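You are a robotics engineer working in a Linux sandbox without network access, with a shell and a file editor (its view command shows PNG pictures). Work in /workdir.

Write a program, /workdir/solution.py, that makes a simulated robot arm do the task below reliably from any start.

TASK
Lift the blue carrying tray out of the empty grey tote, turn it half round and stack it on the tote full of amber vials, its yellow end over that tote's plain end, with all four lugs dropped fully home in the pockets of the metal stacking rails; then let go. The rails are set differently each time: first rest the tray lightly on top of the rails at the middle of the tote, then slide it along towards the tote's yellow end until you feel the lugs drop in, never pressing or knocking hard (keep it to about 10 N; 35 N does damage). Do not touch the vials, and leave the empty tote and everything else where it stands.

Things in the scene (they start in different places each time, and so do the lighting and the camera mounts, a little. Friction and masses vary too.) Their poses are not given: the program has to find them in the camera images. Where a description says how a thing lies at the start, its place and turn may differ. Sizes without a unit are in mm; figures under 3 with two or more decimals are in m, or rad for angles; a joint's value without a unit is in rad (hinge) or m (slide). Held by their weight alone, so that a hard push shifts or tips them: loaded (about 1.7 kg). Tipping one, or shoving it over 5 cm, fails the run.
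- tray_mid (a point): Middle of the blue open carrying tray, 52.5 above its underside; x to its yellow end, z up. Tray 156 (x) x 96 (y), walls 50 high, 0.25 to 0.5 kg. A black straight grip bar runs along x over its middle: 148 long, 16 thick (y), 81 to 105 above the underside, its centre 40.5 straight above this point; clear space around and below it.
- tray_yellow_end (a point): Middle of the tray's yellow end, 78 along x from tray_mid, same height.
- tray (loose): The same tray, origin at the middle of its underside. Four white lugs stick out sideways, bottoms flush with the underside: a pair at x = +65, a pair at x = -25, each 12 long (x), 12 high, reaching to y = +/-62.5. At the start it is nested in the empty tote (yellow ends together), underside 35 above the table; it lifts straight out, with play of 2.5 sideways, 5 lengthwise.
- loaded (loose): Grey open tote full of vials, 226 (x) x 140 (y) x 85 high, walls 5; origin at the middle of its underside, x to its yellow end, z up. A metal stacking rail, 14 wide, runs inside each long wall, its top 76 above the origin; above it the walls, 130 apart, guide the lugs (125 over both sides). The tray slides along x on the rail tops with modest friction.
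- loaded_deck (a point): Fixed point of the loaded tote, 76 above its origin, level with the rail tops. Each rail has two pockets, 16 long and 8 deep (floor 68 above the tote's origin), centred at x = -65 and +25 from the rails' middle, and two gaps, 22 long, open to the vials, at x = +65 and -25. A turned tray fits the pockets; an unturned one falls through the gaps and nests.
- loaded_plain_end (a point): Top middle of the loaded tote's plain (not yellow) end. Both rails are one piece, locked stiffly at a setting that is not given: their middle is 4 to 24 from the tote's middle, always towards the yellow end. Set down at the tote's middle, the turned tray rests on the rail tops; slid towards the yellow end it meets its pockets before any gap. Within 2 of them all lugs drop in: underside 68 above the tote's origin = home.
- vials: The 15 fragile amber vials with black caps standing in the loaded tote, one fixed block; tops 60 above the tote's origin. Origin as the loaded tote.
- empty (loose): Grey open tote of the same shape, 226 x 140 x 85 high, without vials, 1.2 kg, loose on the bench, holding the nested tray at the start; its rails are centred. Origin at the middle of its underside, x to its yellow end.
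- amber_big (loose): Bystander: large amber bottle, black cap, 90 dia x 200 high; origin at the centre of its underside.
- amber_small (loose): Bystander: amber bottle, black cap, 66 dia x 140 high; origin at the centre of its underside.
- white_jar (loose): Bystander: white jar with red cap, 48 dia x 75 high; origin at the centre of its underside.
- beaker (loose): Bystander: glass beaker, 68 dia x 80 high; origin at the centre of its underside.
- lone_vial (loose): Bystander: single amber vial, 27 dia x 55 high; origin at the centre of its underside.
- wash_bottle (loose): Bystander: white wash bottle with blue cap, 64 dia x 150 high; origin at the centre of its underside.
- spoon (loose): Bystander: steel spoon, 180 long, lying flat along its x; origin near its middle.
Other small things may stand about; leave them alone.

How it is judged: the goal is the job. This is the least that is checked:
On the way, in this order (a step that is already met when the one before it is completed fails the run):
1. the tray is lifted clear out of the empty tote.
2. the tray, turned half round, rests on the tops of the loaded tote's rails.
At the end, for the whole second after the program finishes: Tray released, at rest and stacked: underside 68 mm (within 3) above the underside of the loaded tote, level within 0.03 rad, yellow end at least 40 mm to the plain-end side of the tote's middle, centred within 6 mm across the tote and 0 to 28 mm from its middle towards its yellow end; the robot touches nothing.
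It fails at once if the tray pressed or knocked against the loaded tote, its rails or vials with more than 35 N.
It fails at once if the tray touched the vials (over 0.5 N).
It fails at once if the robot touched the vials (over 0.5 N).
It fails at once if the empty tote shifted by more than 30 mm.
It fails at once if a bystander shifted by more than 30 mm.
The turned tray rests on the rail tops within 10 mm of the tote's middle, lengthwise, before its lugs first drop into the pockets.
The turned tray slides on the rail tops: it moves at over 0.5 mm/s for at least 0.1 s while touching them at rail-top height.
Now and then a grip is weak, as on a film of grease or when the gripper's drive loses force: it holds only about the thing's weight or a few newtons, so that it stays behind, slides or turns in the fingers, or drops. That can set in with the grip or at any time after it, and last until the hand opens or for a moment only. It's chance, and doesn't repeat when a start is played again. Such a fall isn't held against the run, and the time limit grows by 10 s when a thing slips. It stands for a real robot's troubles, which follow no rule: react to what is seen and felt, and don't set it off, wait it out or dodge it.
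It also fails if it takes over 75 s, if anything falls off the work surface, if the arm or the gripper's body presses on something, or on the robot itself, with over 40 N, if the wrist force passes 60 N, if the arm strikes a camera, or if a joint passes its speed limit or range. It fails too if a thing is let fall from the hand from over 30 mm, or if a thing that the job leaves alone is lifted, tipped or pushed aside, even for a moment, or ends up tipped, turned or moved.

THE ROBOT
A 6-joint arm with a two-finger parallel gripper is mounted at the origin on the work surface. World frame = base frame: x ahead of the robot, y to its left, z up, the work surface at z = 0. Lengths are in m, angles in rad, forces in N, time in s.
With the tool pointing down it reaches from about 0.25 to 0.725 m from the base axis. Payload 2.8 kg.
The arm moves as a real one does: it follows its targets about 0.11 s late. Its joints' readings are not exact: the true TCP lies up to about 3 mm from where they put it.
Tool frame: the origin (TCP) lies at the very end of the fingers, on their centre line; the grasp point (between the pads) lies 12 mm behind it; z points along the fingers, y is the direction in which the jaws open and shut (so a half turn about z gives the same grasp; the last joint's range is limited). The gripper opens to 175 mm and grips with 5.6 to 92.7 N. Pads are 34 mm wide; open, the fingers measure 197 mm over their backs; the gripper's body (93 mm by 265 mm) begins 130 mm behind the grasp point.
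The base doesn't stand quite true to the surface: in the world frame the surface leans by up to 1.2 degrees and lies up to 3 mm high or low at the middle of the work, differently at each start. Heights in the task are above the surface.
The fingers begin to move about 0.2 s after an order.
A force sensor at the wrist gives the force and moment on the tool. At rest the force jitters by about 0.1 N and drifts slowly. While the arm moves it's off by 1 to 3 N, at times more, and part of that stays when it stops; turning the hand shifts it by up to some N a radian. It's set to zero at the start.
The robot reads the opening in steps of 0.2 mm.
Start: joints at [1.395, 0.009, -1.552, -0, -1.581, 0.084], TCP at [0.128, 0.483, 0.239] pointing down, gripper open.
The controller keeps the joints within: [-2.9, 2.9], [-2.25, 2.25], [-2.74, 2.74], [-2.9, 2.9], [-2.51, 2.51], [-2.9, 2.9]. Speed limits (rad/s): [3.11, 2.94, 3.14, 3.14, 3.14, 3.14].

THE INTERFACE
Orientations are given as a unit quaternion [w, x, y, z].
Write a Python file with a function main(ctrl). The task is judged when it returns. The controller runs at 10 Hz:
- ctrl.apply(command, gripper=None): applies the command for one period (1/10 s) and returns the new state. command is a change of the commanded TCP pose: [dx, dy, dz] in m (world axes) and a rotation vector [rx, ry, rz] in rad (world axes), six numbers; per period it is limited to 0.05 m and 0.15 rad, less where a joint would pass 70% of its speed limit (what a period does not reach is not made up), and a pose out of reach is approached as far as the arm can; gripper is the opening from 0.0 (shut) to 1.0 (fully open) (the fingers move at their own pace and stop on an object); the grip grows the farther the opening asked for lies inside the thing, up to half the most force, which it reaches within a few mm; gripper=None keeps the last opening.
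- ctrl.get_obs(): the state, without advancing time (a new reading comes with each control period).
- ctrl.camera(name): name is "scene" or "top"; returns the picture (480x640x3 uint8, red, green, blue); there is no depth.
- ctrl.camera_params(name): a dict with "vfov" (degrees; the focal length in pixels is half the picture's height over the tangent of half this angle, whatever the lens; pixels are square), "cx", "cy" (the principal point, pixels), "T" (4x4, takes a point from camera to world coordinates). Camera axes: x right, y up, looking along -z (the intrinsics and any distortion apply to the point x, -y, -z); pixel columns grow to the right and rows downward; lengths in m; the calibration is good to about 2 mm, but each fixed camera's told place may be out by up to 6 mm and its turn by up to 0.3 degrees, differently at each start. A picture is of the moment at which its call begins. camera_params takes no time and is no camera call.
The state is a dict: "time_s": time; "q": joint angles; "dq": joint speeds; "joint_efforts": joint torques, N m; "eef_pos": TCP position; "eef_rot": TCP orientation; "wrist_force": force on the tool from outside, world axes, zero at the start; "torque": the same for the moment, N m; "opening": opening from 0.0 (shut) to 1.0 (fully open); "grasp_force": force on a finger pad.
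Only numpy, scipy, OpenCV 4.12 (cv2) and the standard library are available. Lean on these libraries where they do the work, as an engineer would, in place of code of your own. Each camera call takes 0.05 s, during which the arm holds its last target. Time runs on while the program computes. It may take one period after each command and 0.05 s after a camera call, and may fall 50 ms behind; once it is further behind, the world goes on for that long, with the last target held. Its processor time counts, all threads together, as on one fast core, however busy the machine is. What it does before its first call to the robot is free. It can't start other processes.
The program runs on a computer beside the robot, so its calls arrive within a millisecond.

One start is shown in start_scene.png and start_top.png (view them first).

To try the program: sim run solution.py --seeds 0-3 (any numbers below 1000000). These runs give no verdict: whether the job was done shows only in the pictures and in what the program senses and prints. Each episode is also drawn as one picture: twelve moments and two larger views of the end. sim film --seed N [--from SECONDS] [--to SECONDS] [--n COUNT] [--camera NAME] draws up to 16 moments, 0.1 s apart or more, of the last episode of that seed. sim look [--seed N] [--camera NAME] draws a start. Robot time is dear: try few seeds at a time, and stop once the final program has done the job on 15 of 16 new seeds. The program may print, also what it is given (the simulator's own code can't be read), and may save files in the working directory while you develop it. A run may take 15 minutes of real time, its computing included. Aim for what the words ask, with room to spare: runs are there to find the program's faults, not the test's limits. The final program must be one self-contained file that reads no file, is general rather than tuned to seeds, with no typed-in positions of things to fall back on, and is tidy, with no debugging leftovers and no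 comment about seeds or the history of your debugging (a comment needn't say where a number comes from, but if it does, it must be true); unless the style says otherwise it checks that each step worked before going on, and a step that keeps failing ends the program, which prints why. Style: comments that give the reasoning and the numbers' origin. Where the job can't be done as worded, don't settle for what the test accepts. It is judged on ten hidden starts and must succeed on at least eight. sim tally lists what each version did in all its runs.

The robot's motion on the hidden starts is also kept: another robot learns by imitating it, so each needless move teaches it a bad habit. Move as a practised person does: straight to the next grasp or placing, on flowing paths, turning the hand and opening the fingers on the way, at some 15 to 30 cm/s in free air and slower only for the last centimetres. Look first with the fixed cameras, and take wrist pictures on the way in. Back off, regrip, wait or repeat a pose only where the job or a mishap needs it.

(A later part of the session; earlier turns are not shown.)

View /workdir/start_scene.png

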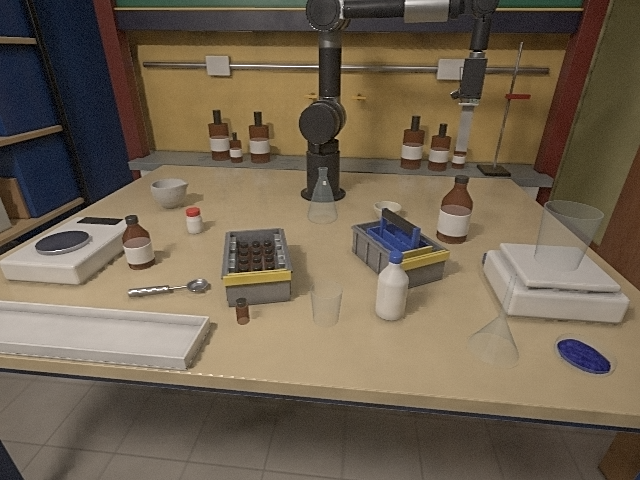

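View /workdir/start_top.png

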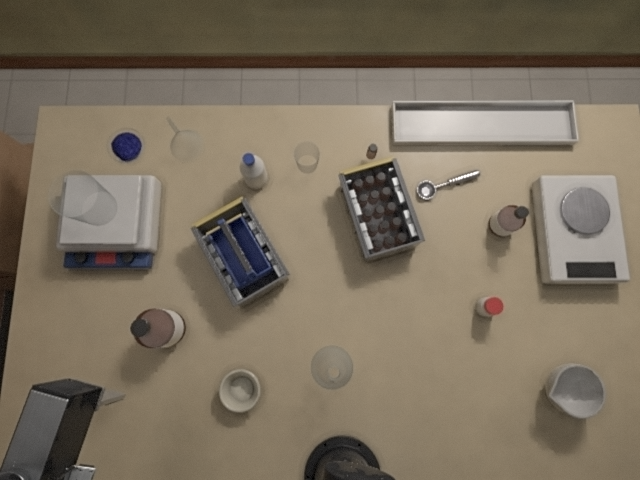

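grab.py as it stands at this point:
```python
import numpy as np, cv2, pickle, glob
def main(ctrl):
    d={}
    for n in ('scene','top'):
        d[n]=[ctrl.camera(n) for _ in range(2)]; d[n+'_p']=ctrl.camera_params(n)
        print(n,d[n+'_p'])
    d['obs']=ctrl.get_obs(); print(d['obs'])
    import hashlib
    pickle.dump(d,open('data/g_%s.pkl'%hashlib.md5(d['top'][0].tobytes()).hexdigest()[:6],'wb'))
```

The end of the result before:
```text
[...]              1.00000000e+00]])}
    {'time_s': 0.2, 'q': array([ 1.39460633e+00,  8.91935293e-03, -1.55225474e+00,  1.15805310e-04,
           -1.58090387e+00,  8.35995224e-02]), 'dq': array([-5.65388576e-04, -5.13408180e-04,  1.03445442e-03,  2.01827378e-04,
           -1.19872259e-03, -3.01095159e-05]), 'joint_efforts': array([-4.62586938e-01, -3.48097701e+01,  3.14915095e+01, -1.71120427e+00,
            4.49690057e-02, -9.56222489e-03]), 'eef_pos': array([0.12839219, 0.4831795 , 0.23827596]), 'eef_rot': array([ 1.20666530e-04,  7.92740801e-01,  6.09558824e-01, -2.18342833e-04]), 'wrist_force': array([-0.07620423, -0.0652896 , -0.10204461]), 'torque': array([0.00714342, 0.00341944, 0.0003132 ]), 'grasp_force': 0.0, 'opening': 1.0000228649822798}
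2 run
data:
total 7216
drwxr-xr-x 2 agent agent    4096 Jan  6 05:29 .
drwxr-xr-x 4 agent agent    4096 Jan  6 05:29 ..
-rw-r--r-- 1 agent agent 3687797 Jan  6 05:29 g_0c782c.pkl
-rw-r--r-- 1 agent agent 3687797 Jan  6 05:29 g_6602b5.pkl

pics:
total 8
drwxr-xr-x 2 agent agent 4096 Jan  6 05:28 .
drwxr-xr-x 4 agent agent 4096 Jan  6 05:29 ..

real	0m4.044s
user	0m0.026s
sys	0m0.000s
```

```bash
cd /workdir; mv data/g_0c782c.pkl data/tmpa; mv data/g_6602b5.pkl data/tmpb; cat > grab.py <<'E'
import numpy as np, pickle, time
def main(ctrl):
    d={}
    for n in ('scene','top'):
        d[n]=[ctrl.camera(n) for _ in range(2)]; d[n+'_p']=ctrl.camera_params(n)
    d['obs']=ctrl.get_obs()
    k='%.5f'%d['top_p']['T'][2,3]; print(k)
    pickle.dump(d,open('data/g_%s.pkl'%k,'wb'))
E
sim run grab.py --seeds 2-11 > log.txt; python3 - <<'E'
import re,os,pickle,cv2,numpy as np
t=open('log.txt').read()
for s,k in re.findall(r'seed (\d+):.*?printed:\s+([\d.]+)',t,re.S): os.rename(f'data/g_{k}.pkl',f'data/s{s}.pkl')
for f in ('tmpa','tmpb'):
    d=pickle.load(open('data/'+f,'rb')); os.rename('data/'+f,'data/s%d.pkl'%(0 if d['top_p']['T'][2,3]<1.2 else 1))
for n in ('top','scene'):
    ims=[pickle.load(open(f'data/s{s}.pkl','rb'))[n][0] for s in range(12)]
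    cv2.imwrite(f'all_{n}.png',np.vstack([np.hstack(ims[i:i+3]) for i in range(0,12,3)])[...,::-1])
for s in range(12):
    d=pickle.load(open(f'data/s{s}.pkl','rb')); print(s,d['top_p']['T'][:3,3],d['scene_p']['T'][:3,3],d['top_p']['vfov'],d['obs']['q'].round(2))
E
```

View /workdir/all_top.png

View /workdir/all_scene.png

```text
0 [0.32508421 0.02243539 1.19515727] [1.42011141 0.15245219 0.53141697] 55.063431797385476 [ 1.39  0.01 -1.55  0.   -1.58  0.08]
1 [0.32730673 0.04764561 1.21775158] [1.4306902  0.13747642 0.47506863] 55.063431797385476 [ 1.39  0.01 -1.55  0.   -1.58  0.08]
2 [0.31430879 0.04636393 1.21757421] [1.43741178 0.15736556 0.51762703] 55.063431797385476 [ 1.39  0.01 -1.55  0.   -1.58  0.08]
3 [0.30748475 0.03946846 1.21240373] [1.42809074 0.14607458 0.53013675] 55.063431797385476 [ 1.39  0.01 -1.55  0.   -1.58  0.08]
4 [0.32256528 0.0375159  1.2230706 ] [1.4420354  0.17596814 0.50684689] 55.063431797385476 [ 1.39  0.01 -1.55  0.   -1.58  0.08]
5 [0.31756412 0.03745928 1.20397516] [1.42644091 0.13732784 0.51416379] 55.063431797385476 [ 1.39  0.01 -1.55  0.   -1.58  0.08]
6 [0.36153351 0.02794843 1.21259705] [1.42894615 0.1507676  0.51100255] 55.063431797385476 [ 1.39  0.01 -1.55  0.   -1.58  0.08]
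7 [0.29274632 0.01744519 1.19619036] [1.40952567 0.13314553 0.49952025] 55.063431797385476 [ 1.39  0.01 -1.55  0.   -1.58  0.08]
8 [0.34754204 0.05679012 1.21082757] [1.45659095 0.15838603 0.48185489] 55.063431797385476 [ 1.39  0.01 -1.55  0.   -1.58  0.08]
9 [0.33393213 0.05432824 1.22086074] [1.43409596 0.16891791 0.48735871] 55.063431797385476 [ 1.39  0.01 -1.55  0.   -1.58  0.08]
10 [0.36064826 0.02729451 1.2283548 ] [1.42997882 0.15941539 0.50275628] 55.063431797385476 [ 1.39  0.01 -1.55  0.   -1.58  0.08]
11 [0.30463475 0.04618382 1.21942547] [1.4106615  0.17815146 0.51578292] 55.063431797385476 [ 1.39  0.01 -1.55  0.   -1.58  0.08]
```

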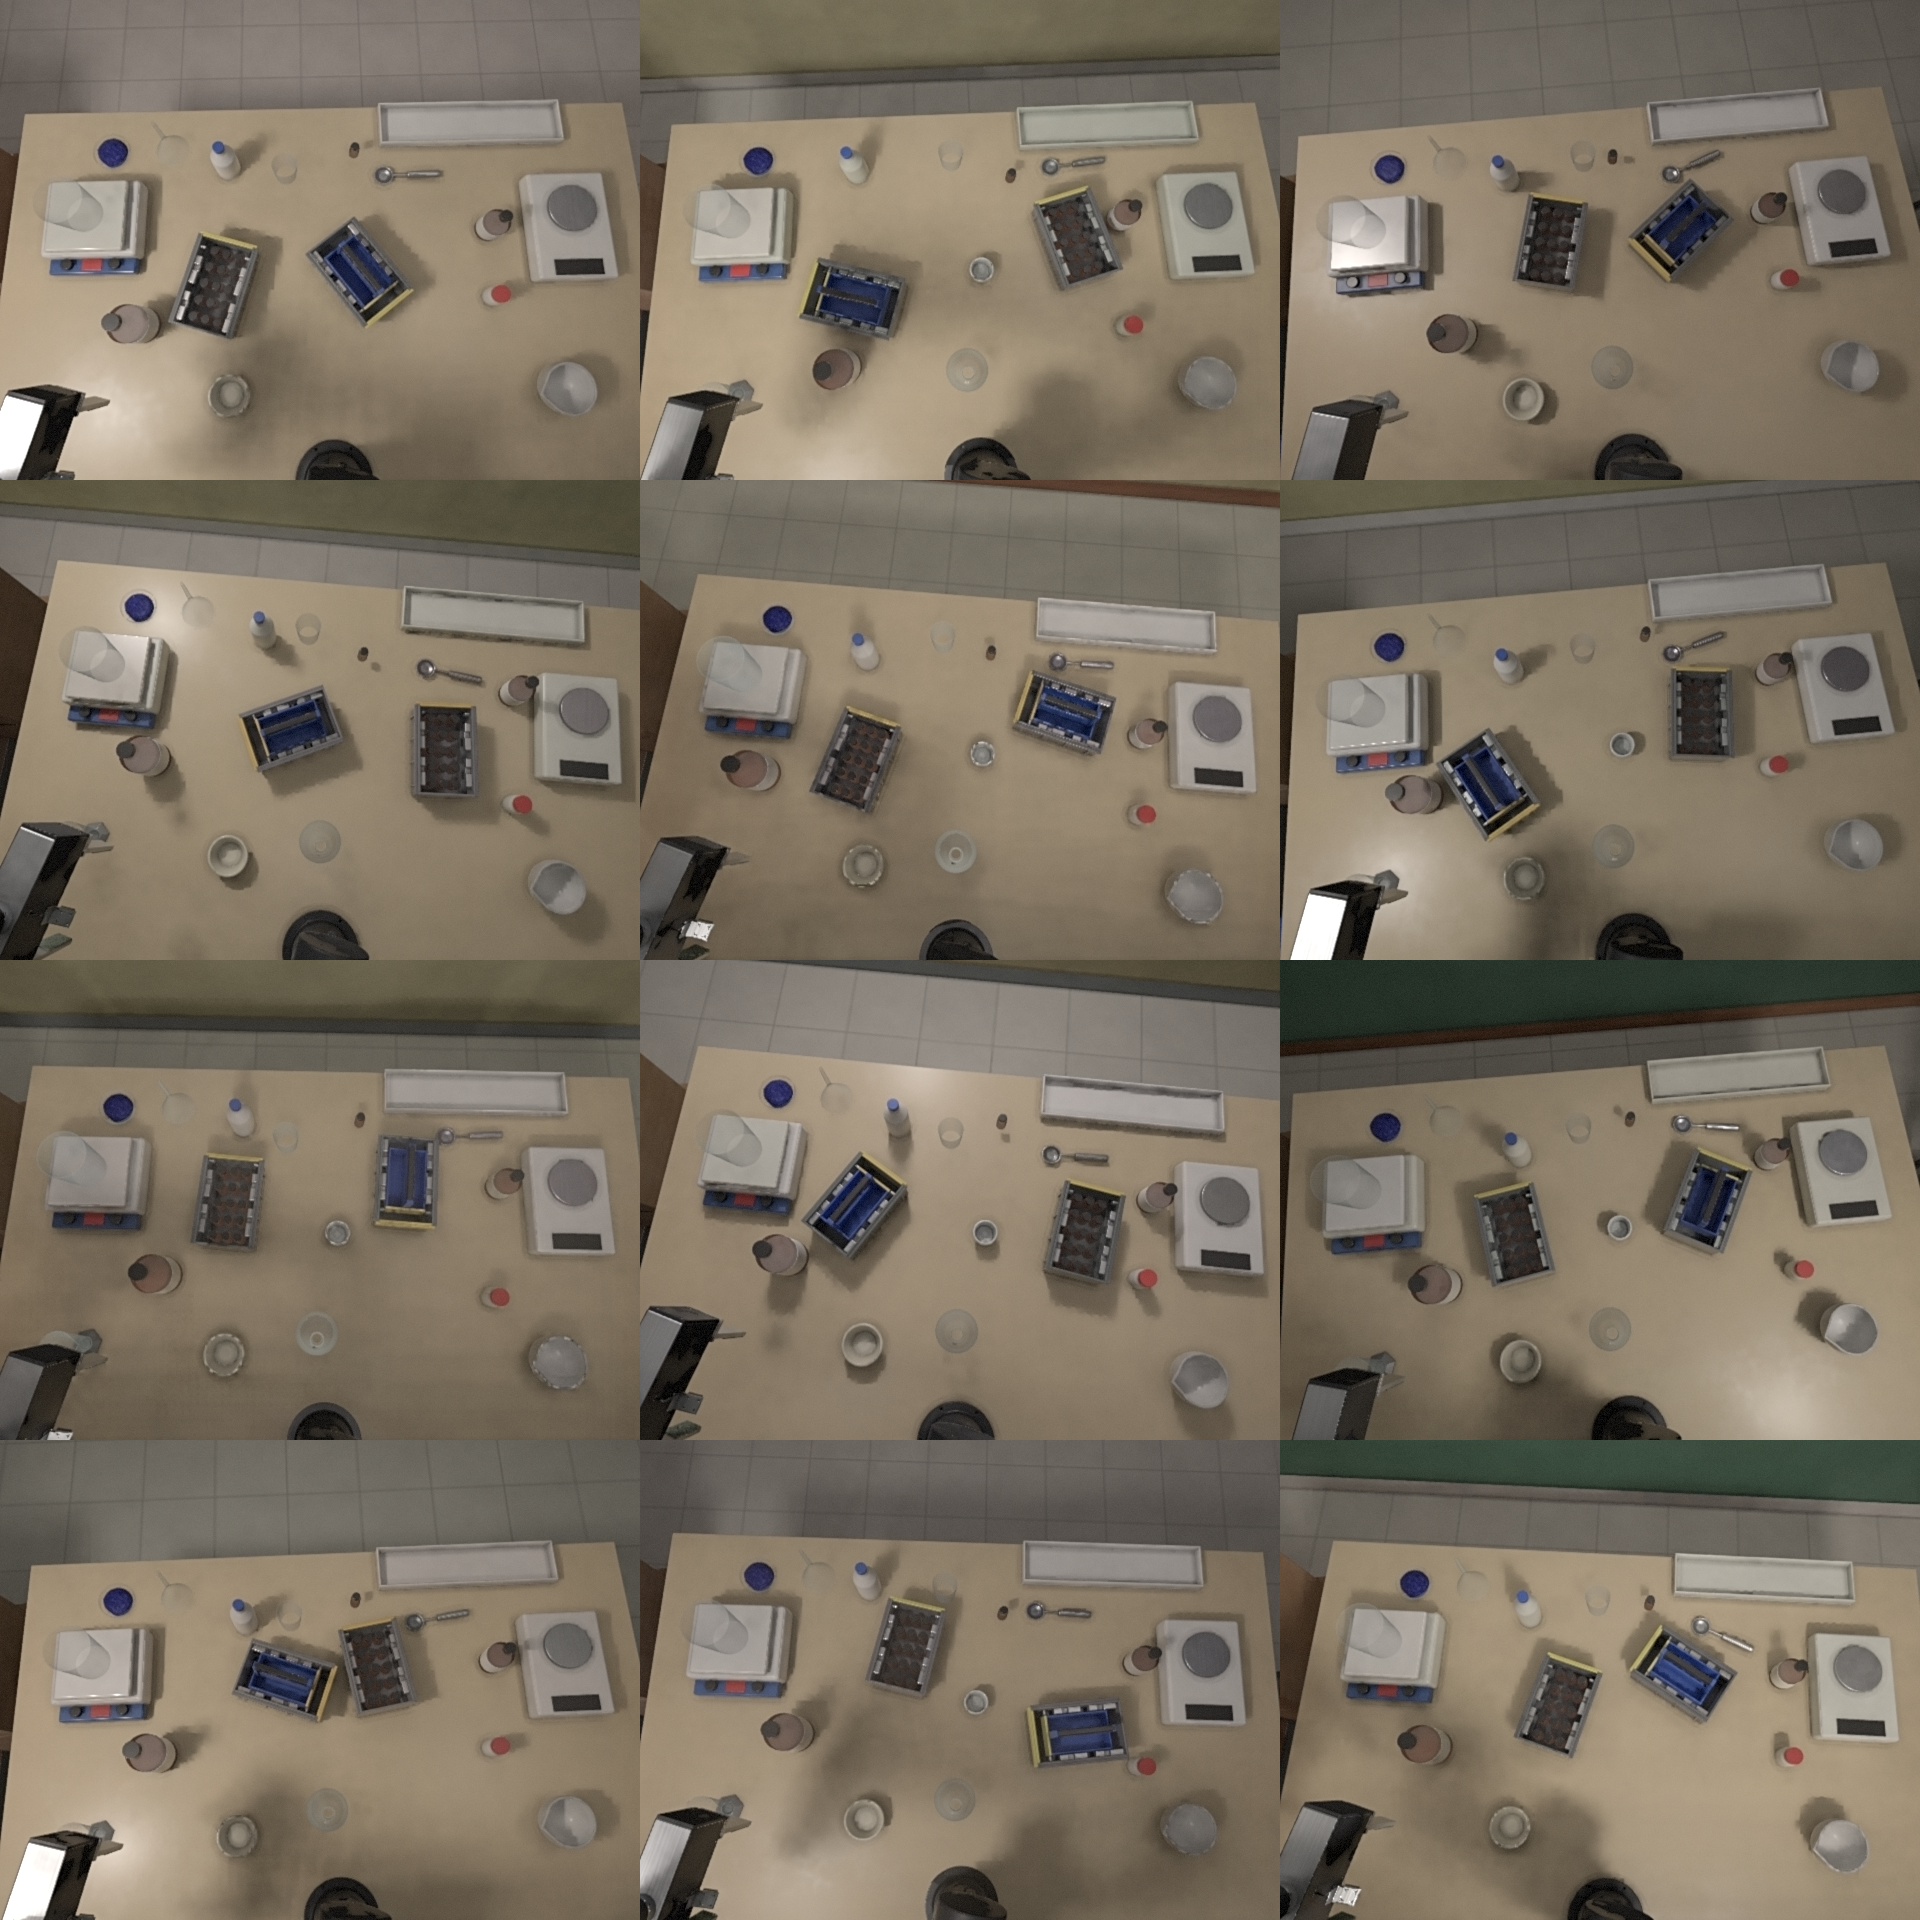

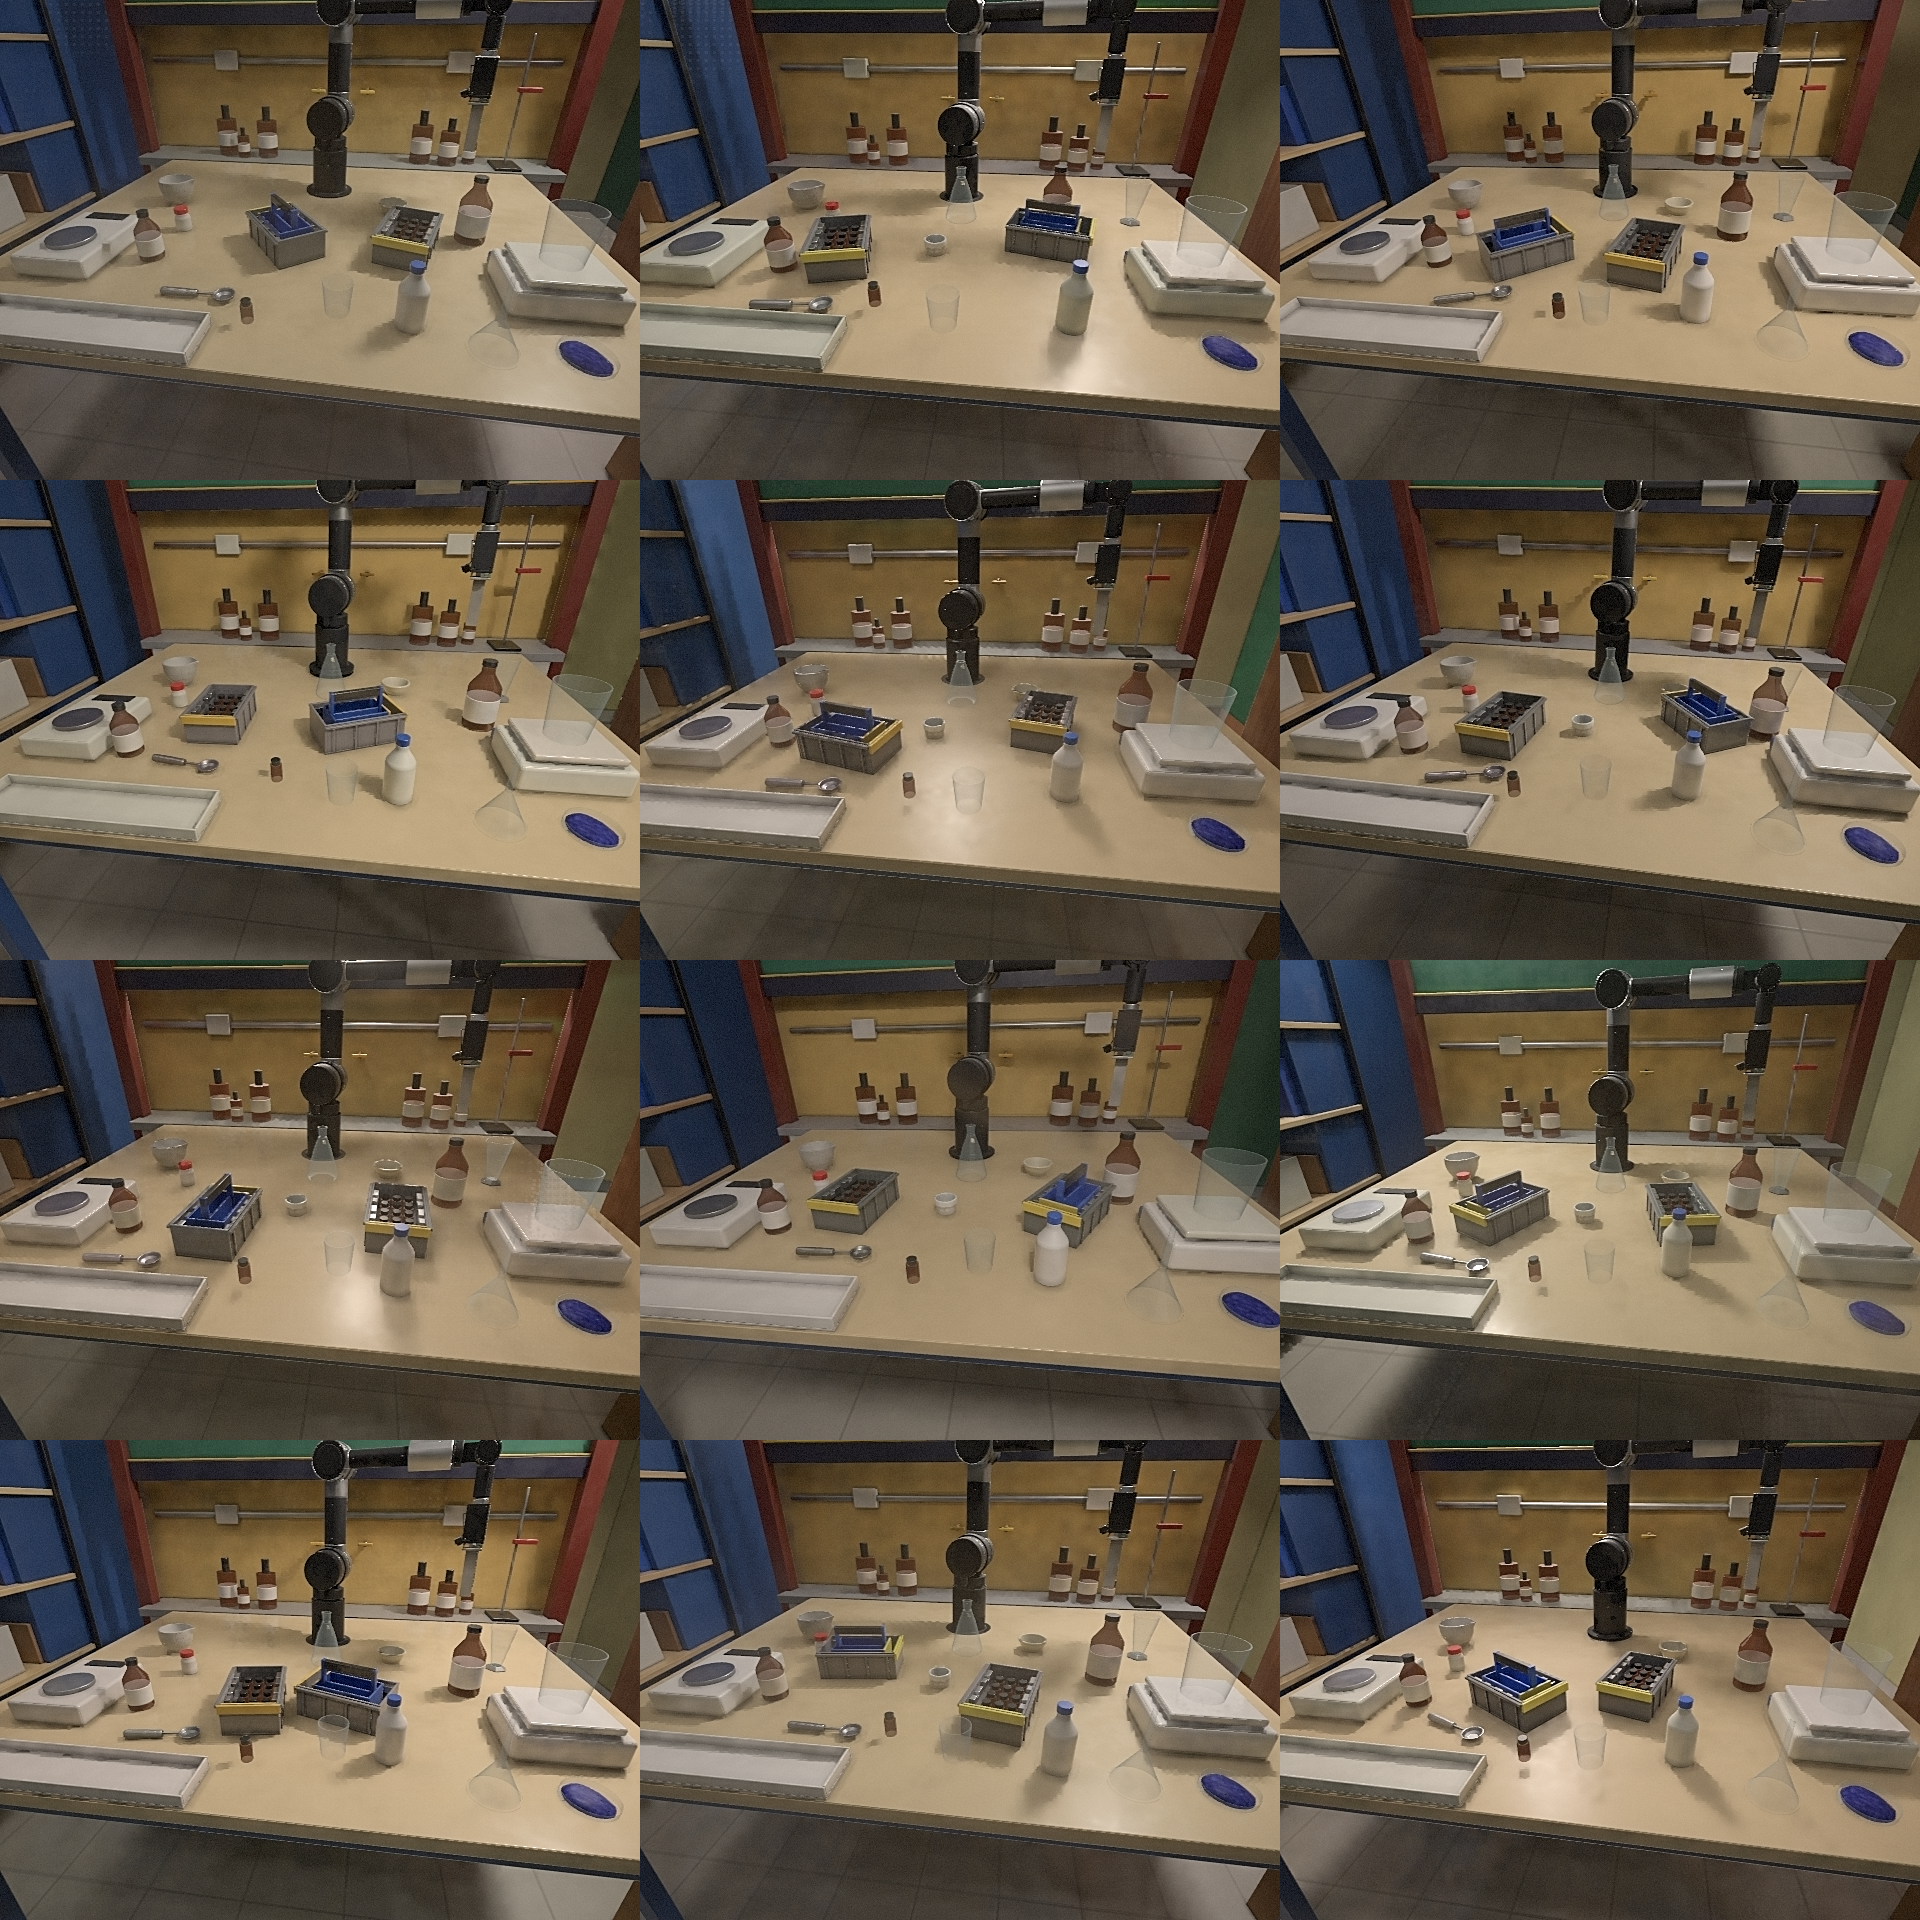

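```bash
cd /workdir; python3 - <<'E'
import pickle,cv2,numpy as np
def crop(s,n,x,y,h=75):
    d=pickle.load(open(f'data/s{s}.pkl','rb')); im=(d[n][0].astype(float)+d[n][1])/2
    im=255*(im/255)**.7
    return cv2.resize(im[y-h:y+h,x-h:x+h].astype(np.uint8),None,fx=4,fy=4,interpolation=cv2.INTER_CUBIC)
a=[crop(0,'top',215,285),crop(0,'top',360,272),crop(6,'top',405,220)]
b=[crop(0,'scene',405,240),crop(0,'scene',287,235),crop(6,'scene',215,255)]
c=[crop(3,'top',445,270),crop(3,'scene',220,235),crop(3,'scene',358,240)]
cv2.imwrite('z.png',np.vstack([np.hstack(r) for r in (a,b,c)])[...,::-1])
E
```

View /workdir/z.png

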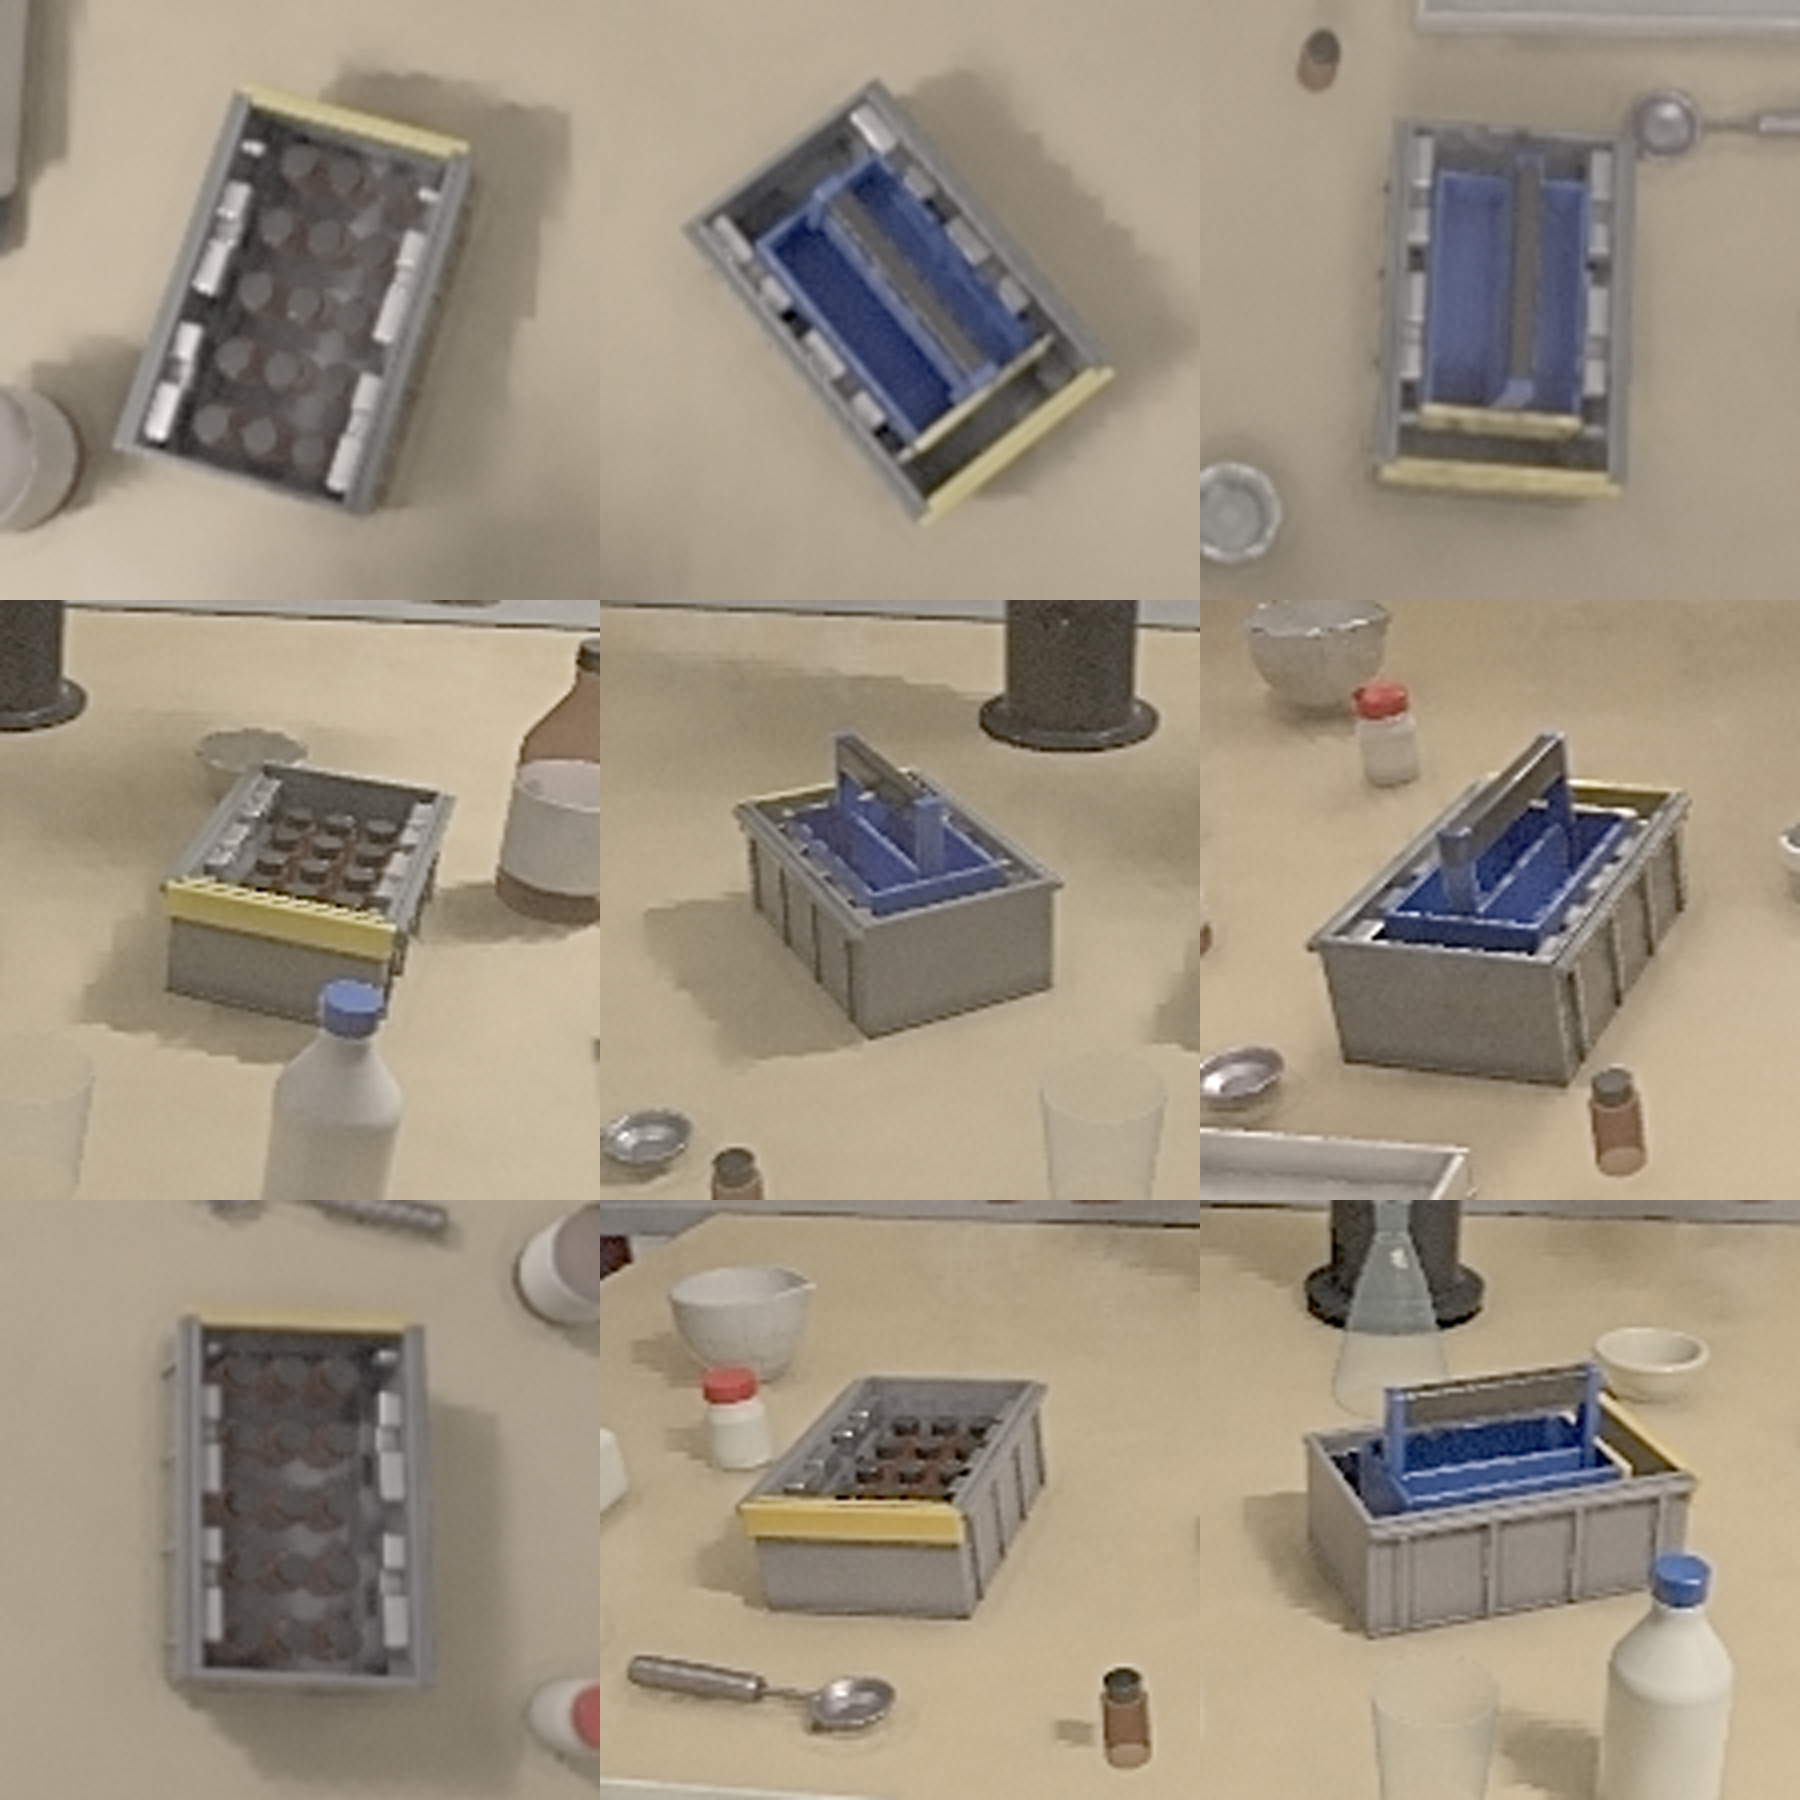

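```bash
cd /workdir; cat > chk.py <<'E'
import pickle,cv2,numpy as np
from scipy.ndimage import map_coordinates as mc
def line(s,n,a,b):
    d=pickle.load(open(f'data/s{s}.pkl','rb')); g=(d[n][0].astype(float)+d[n][1]).mean(2)
    a,b=np.array(a,float),np.array(b,float); t=np.linspace(0,1,200); P=a+t[:,None]*(b-a); nn=(b-a)[::-1]*[-1,1]/np.linalg.norm(b-a)
    o=np.arange(-5,5.01,.1); Q=P[:,None]+o[None,:,None]*nn
    pr=mc(g,[Q[...,1],Q[...,0]],order=3); e=o[np.abs(np.gradient(pr,axis=1)).argmax(1)]
    ok=np.ones(200,bool)
    for _ in range(5):
        c=np.polyfit(t[ok]*2-1,e[ok],2); r=e-np.polyval(c,t*2-1); ok=np.abs(r)<max(.3,2*np.median(np.abs(r)))
    print(s,n,c.round(2),ok.sum(),r[ok].std().round(2))
line(0,'top',(30,114),(620,103)); line(3,'top',(62,81),(635,129)); line(6,'top',(35,106),(625,118))
line(0,'scene',(5,372),(635,432)); line(3,'scene',(5,374),(635,417));line(6,'scene',(5,382),(635,418))
E
python3 chk.py; python3 - <<'E'
import pickle,cv2,numpy as np
d=pickle.load(open(f'/workdir/data/s3.pkl','rb'))
for n in ('top','scene'): print(n,(d[n][0].astype(float)-d[n][1]).std()/1.41, d[n][0].mean(),d[n][1].mean())
E
```

```text
0 top [ 1.01 -2.06 -2.29] 200 1.61
3 top [-1.48 -0.74 -0.53] 123 0.21
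6 top [ 0.93 -1.8  -2.34] 200 1.56
0 scene [ 6.3   3.1  -3.95] 168 1.15
3 scene [ 6.14  1.96 -4.33] 132 0.68
6 scene [-5.63  1.3  -0.77] 149 1.76
top 1.616054901994659 111.43240125868056 111.43276258680555
scene 3.1620453882880404 95.6801877170139 95.68248914930555
```

```bash
cd /workdir; cat > chk.py <<'E'
import pickle,cv2,numpy as np
from scipy.ndimage import map_coordinates as mc
out=[]
def line(s,n,a,b):
    d=pickle.load(open(f'data/s{s}.pkl','rb')); g=(d[n][0].astype(float)+d[n][1]).mean(2)/2
    a,b=np.array(a,float),np.array(b,float); t=np.linspace(0,1,900); P=a+t[:,None]*(b-a); nn=(b-a)[::-1]*[-1,1]/np.linalg.norm(b-a)
    o=np.arange(-12,12.01,.125); Q=P[:,None]+o[None,:,None]*nn
    out.append(mc(g,[Q[...,1],Q[...,0]],order=3).T)
line(0,'top',(30,114),(620,103)); line(3,'top',(62,81),(635,129)); line(6,'top',(35,106),(625,118))
line(0,'scene',(5,372),(635,432)); line(3,'scene',(5,374),(635,417));line(6,'scene',(5,382),(635,418))
cv2.imwrite('z.png',np.vstack(out)*1.3)
E
python3 chk.py
```

View /workdir/z.png

```text
[ WARN:0@0.434] global loadsave.cpp:1063 imwrite_ Unsupported depth image for selected encoder is fallbacked to CV_8U.
```

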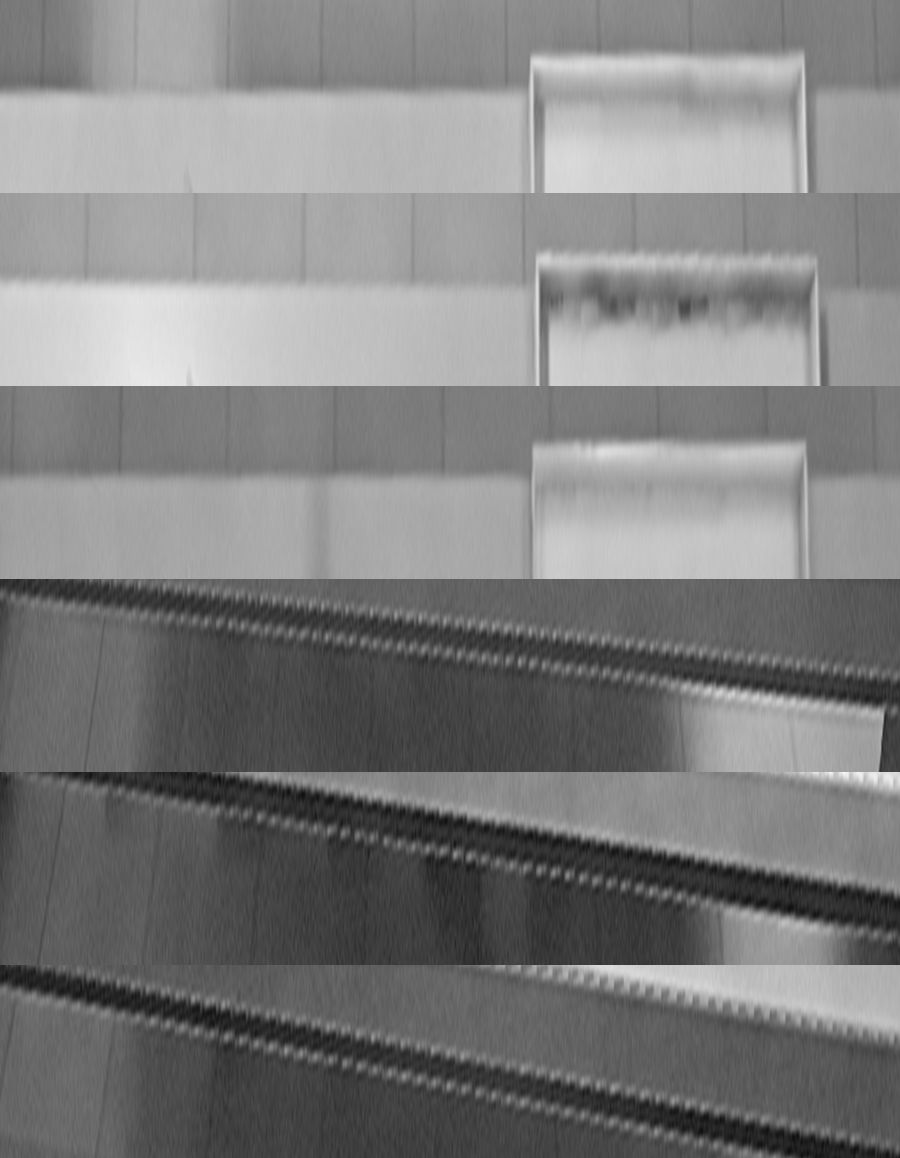

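```bash
cd /workdir; cat > vis.py <<'E'
import cv2
import numpy as np
from scipy.spatial.transform import Rotation as Rot
cv2.setNumThreads(1)
MM = 1e-3

def pose(p=(0, 0, 0), rotvec=(0, 0, 0)):
    T = np.eye(4)
    T[:3, :3] = cv2.Rodrigues(np.array(rotvec, float))[0]
    T[:3, 3] = p
    return T

def move(T, pts):
    return pts @ T[:3, :3].T + T[:3, 3]

class Camera:
    def __init__(self, par):
        self.T = np.array(par["T"], float)
        self.f = 240 / np.tan(np.radians(par["vfov"]) / 2)
        self.c = np.array([par["cx"], par["cy"]])
    def project(self, pts, T=None):
        T = self.T if T is None else T
        q = (pts - T[:3, 3]) @ T[:3, :3]
        return self.c + self.f * q[..., :2] * [1, -1] / -q[..., 2:]

CELL = 0.004
GX, GY = np.arange(0.10, 0.90, CELL), np.arange(-0.64, 0.64, CELL)
def plan_view(cam, img, z):
    pts = np.stack(np.broadcast_arrays(GX[:, None], GY[None], z), -1)
    uv = cam.project(pts).astype(np.float32)
    return cv2.remap(img, uv, None, cv2.INTER_LINEAR, borderMode=cv2.BORDER_REPLICATE)

def colours(img, bench):
    l = np.log((img.astype(np.float32) + 4) / (bench + 4))
    warm = (l[..., 0] + l[..., 1]) / 2 - l[..., 2]
    return l.mean(-1), warm, l[...,0]-l[...,1]
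E
cat > t1.py <<'E'
from vis import *
import pickle
rows=[]
for s in (0,3,6,9):
    d=pickle.load(open(f'data/s{s}.pkl','rb')); cam=Camera(d['top_p'])
    pv=plan_view(cam,d['top'][0],.085); b=np.median(pv.reshape(-1,3),0).astype(np.float32); print(b)
    L,W,G=colours(pv,b)
    rows.append(np.hstack([pv[...,::-1]]+[cv2.applyColorMap(np.clip(128+x*k,0,255).astype(np.uint8),cv2.COLORMAP_JET) for x,k in ((L,128),(W,200),(G,400))]))
cv2.imwrite('z.png',cv2.resize(np.vstack(rows),None,fx=1.5,fy=1.5))
E
python3 t1.py
```

View /workdir/z.png

```text
[151. 136. 115.]
[143. 130. 108.]
[127. 114.  96.]
[147. 132. 110.]
```

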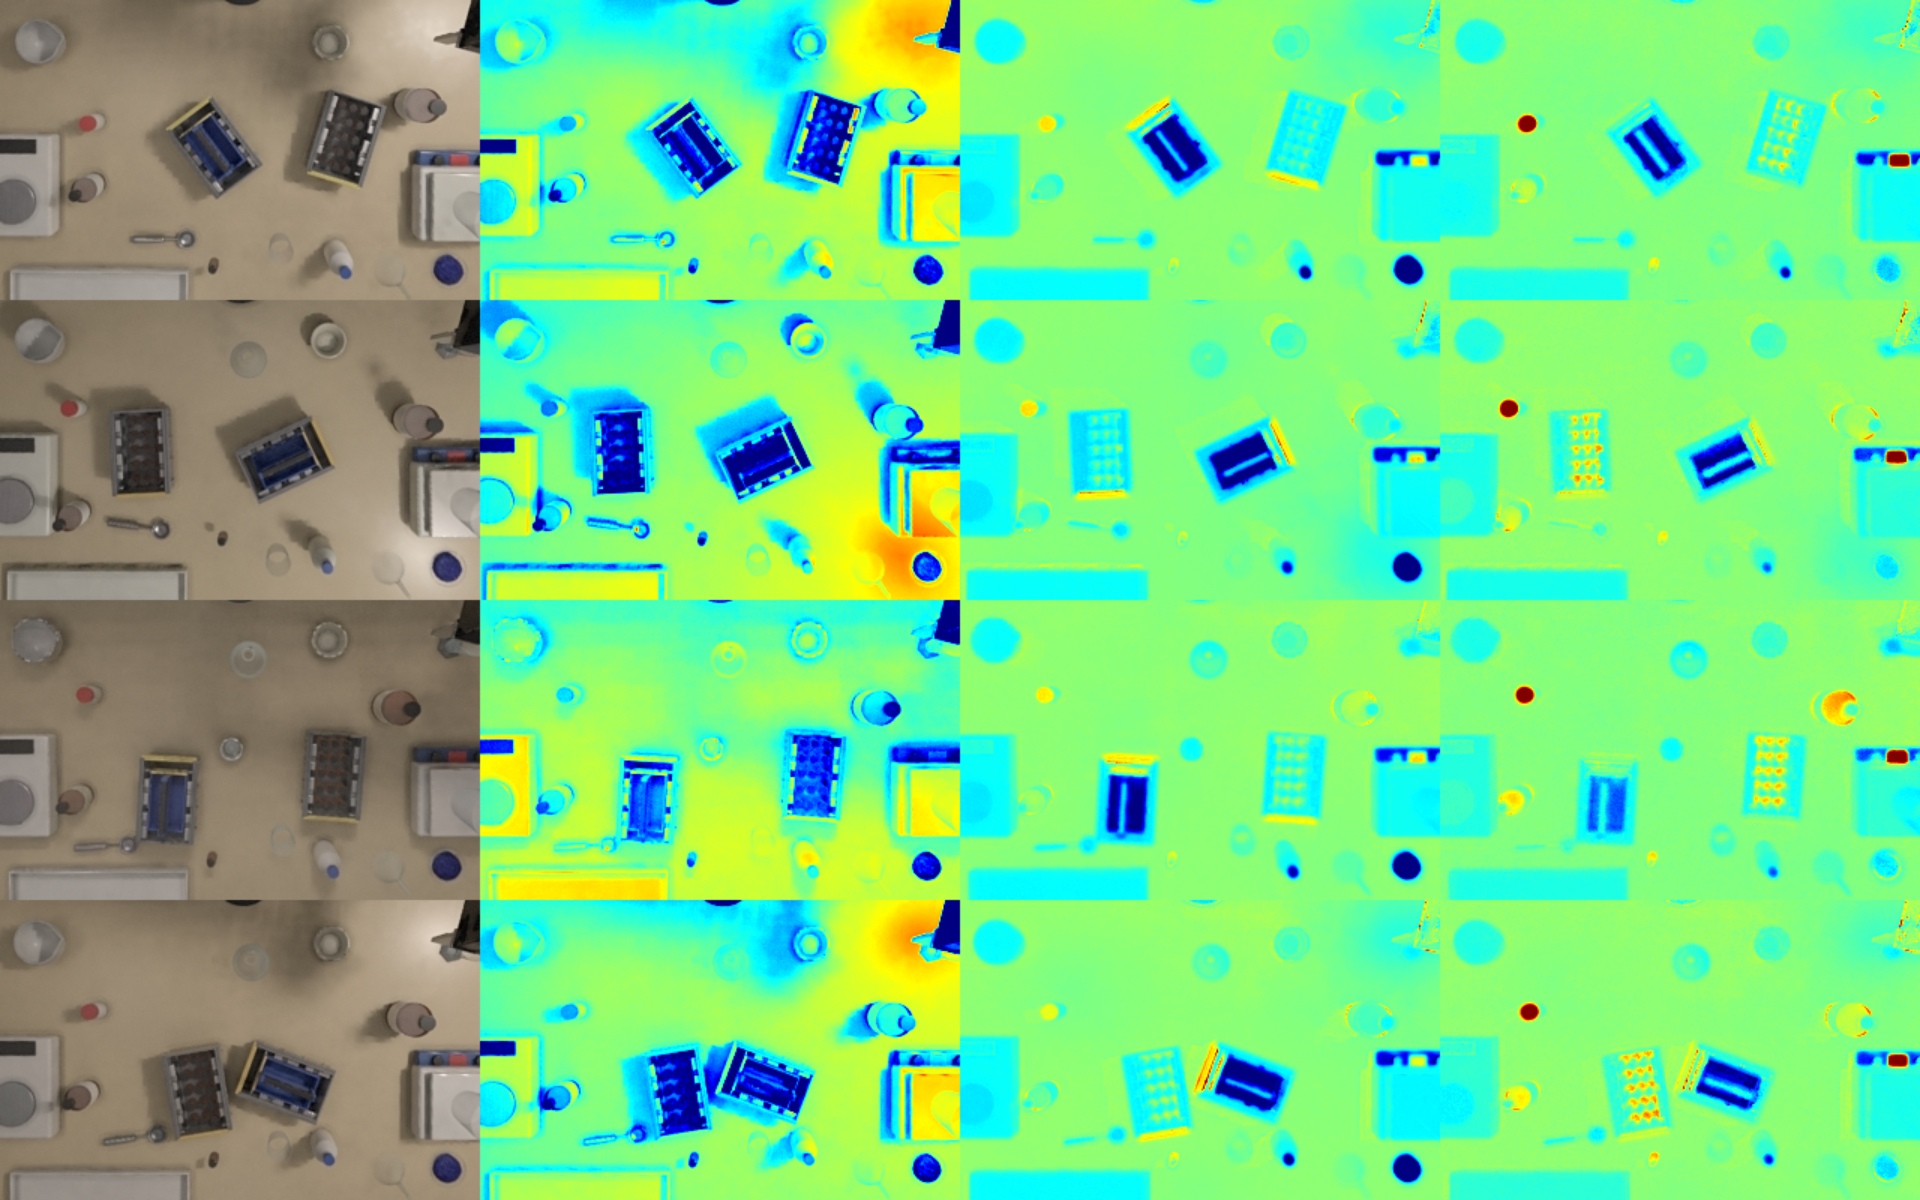

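```bash
cd /workdir; cat >> vis.py <<'E'

def coarse_totes(cam, img):
    pv = plan_view(cam, img, 0.085)
    bench = np.median(pv.reshape(-1, 3), 0).astype(np.float32)
    light, warm, _ = colours(pv, bench)
    grey = np.clip(-warm / 0.15, 0, 1) * np.clip(-light / 0.2, 0, 1)
    yellow = np.clip(warm / 0.15, 0, 1)
    n = 38
    a, b = np.mgrid[-n:n + 1, -n:n + 1] * CELL / MM
    yaws = np.radians(np.arange(0, 360, 5))
    def box(x, y, x0, x1, hy):
        return np.clip(np.minimum(np.minimum(x - x0, x1 - x), hy - abs(y)) / 4 + .5, 0, 1)
    score = []
    for yaw in yaws:
        x, y = a * np.cos(yaw) + b * np.sin(yaw), b * np.cos(yaw) - a * np.sin(yaw)
        inner = box(x, y, -113, 108, 74)
        rim = inner - box(x, y, -101, 108, 62)
        ring = box(x, y, -125, 122, 86) - inner
        band = box(x, y, 108, 120, 70)
        k = inner / inner.sum() + rim / rim.sum() - 1.5*ring / ring.sum()
        score.append(cv2.filter2D(grey, -1, k.astype(np.float32)) + cv2.filter2D(yellow, -1, (band / band.sum()).astype(np.float32)))
    score = np.array(score)
    found = []
    for _ in range(3):
        k, i, j = np.unravel_index(score.argmax(), score.shape)
        found.append((GX[i], GY[j], yaws[k], score[k, i, j], np.mean(warm[i - 10:i + 11, j - 10:j + 11] < -0.45)))
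        score[:, np.hypot(GX[:, None] - GX[i], GY - GY[j]) < 0.13] = 0
    return found
E
cat > t1.py <<'E'
from vis import *
import pickle,time
np.set_printoptions(precision=3,suppress=True,linewidth=200)
for s in range(12):
    d=pickle.load(open(f'data/s{s}.pkl','rb')); cam=Camera(d['top_p'])
    t=time.time();f=coarse_totes(cam,d['top'][0]); print(s,np.array(f).ravel(),round(time.time()-t,2))
E
python3 t1.py
```

```text
0 [ 0.492 -0.072  3.752  2.444  0.726  0.468  0.276  6.021  2.138  0.     0.308 -0.208  0.611  0.932  0.   ] 0.45
1 [ 0.432  0.304  1.309  2.491  0.794  0.568 -0.256  0.262  2.038  0.     0.496  0.528  4.451  1.105  0.247] 0.42
2 [ 0.584 -0.184  2.269  2.453  0.751  0.58   0.148  6.021  2.232  0.     0.436 -0.008  5.411  0.959  0.   ] 0.43
3 [ 0.524  0.116  2.007  2.428  0.751  0.504 -0.272  0.087  2.162  0.     0.732 -0.268  3.142  1.007  0.   ] 0.43
4 [ 0.616 -0.224  1.309  2.25   0.791  0.452  0.288  6.021  2.212  0.     0.68  -0.004  4.451  0.944  0.   ] 0.44
5 [ 0.432  0.312  3.665  2.303  0.741  0.552 -0.228  6.109  2.171  0.     0.232  0.204  0.436  1.03   0.   ] 0.43
6 [ 0.632 -0.196  3.054  2.178  0.755  0.572  0.248  6.196  1.908  0.     0.404 -0.188  0.     0.924  0.   ] 0.43
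7 [ 0.528  0.304  5.76   2.254  0.812  0.52  -0.268  6.109  2.228  0.     0.68  -0.64   0.     0.966    nan] 0.4
8 [ 0.548 -0.252  5.76   2.309  0.735  0.508  0.236  0.175  2.187  0.     0.62  -0.596  1.571  1.045  0.   ] 0.39
9 [ 0.588  0.12   4.363  2.473  0.782  0.612 -0.116  0.175  2.1    0.     0.84  -0.092  3.229  1.021  0.   ] 0.41
10 [ 0.428 -0.28   1.658  2.308  0.81   0.64   0.156  6.109  1.884  0.     0.412 -0.052  4.712  0.968  0.   ] 0.44
11 [ 0.596 -0.164  1.047  2.278  0.794  0.496  0.144  6.021  2.21   0.     0.712  0.032  4.189  0.943  0.   ] 0.41
numpy/_core/fromnumeric.py:3860: RuntimeWarning: Mean of empty slice.
  return _methods._mean(a, axis=axis, dtype=dtype,
numpy/_core/_methods.py:144: RuntimeWarning: invalid value encountered in scalar divide
  ret = ret.dtype.type(ret / rcount)
```

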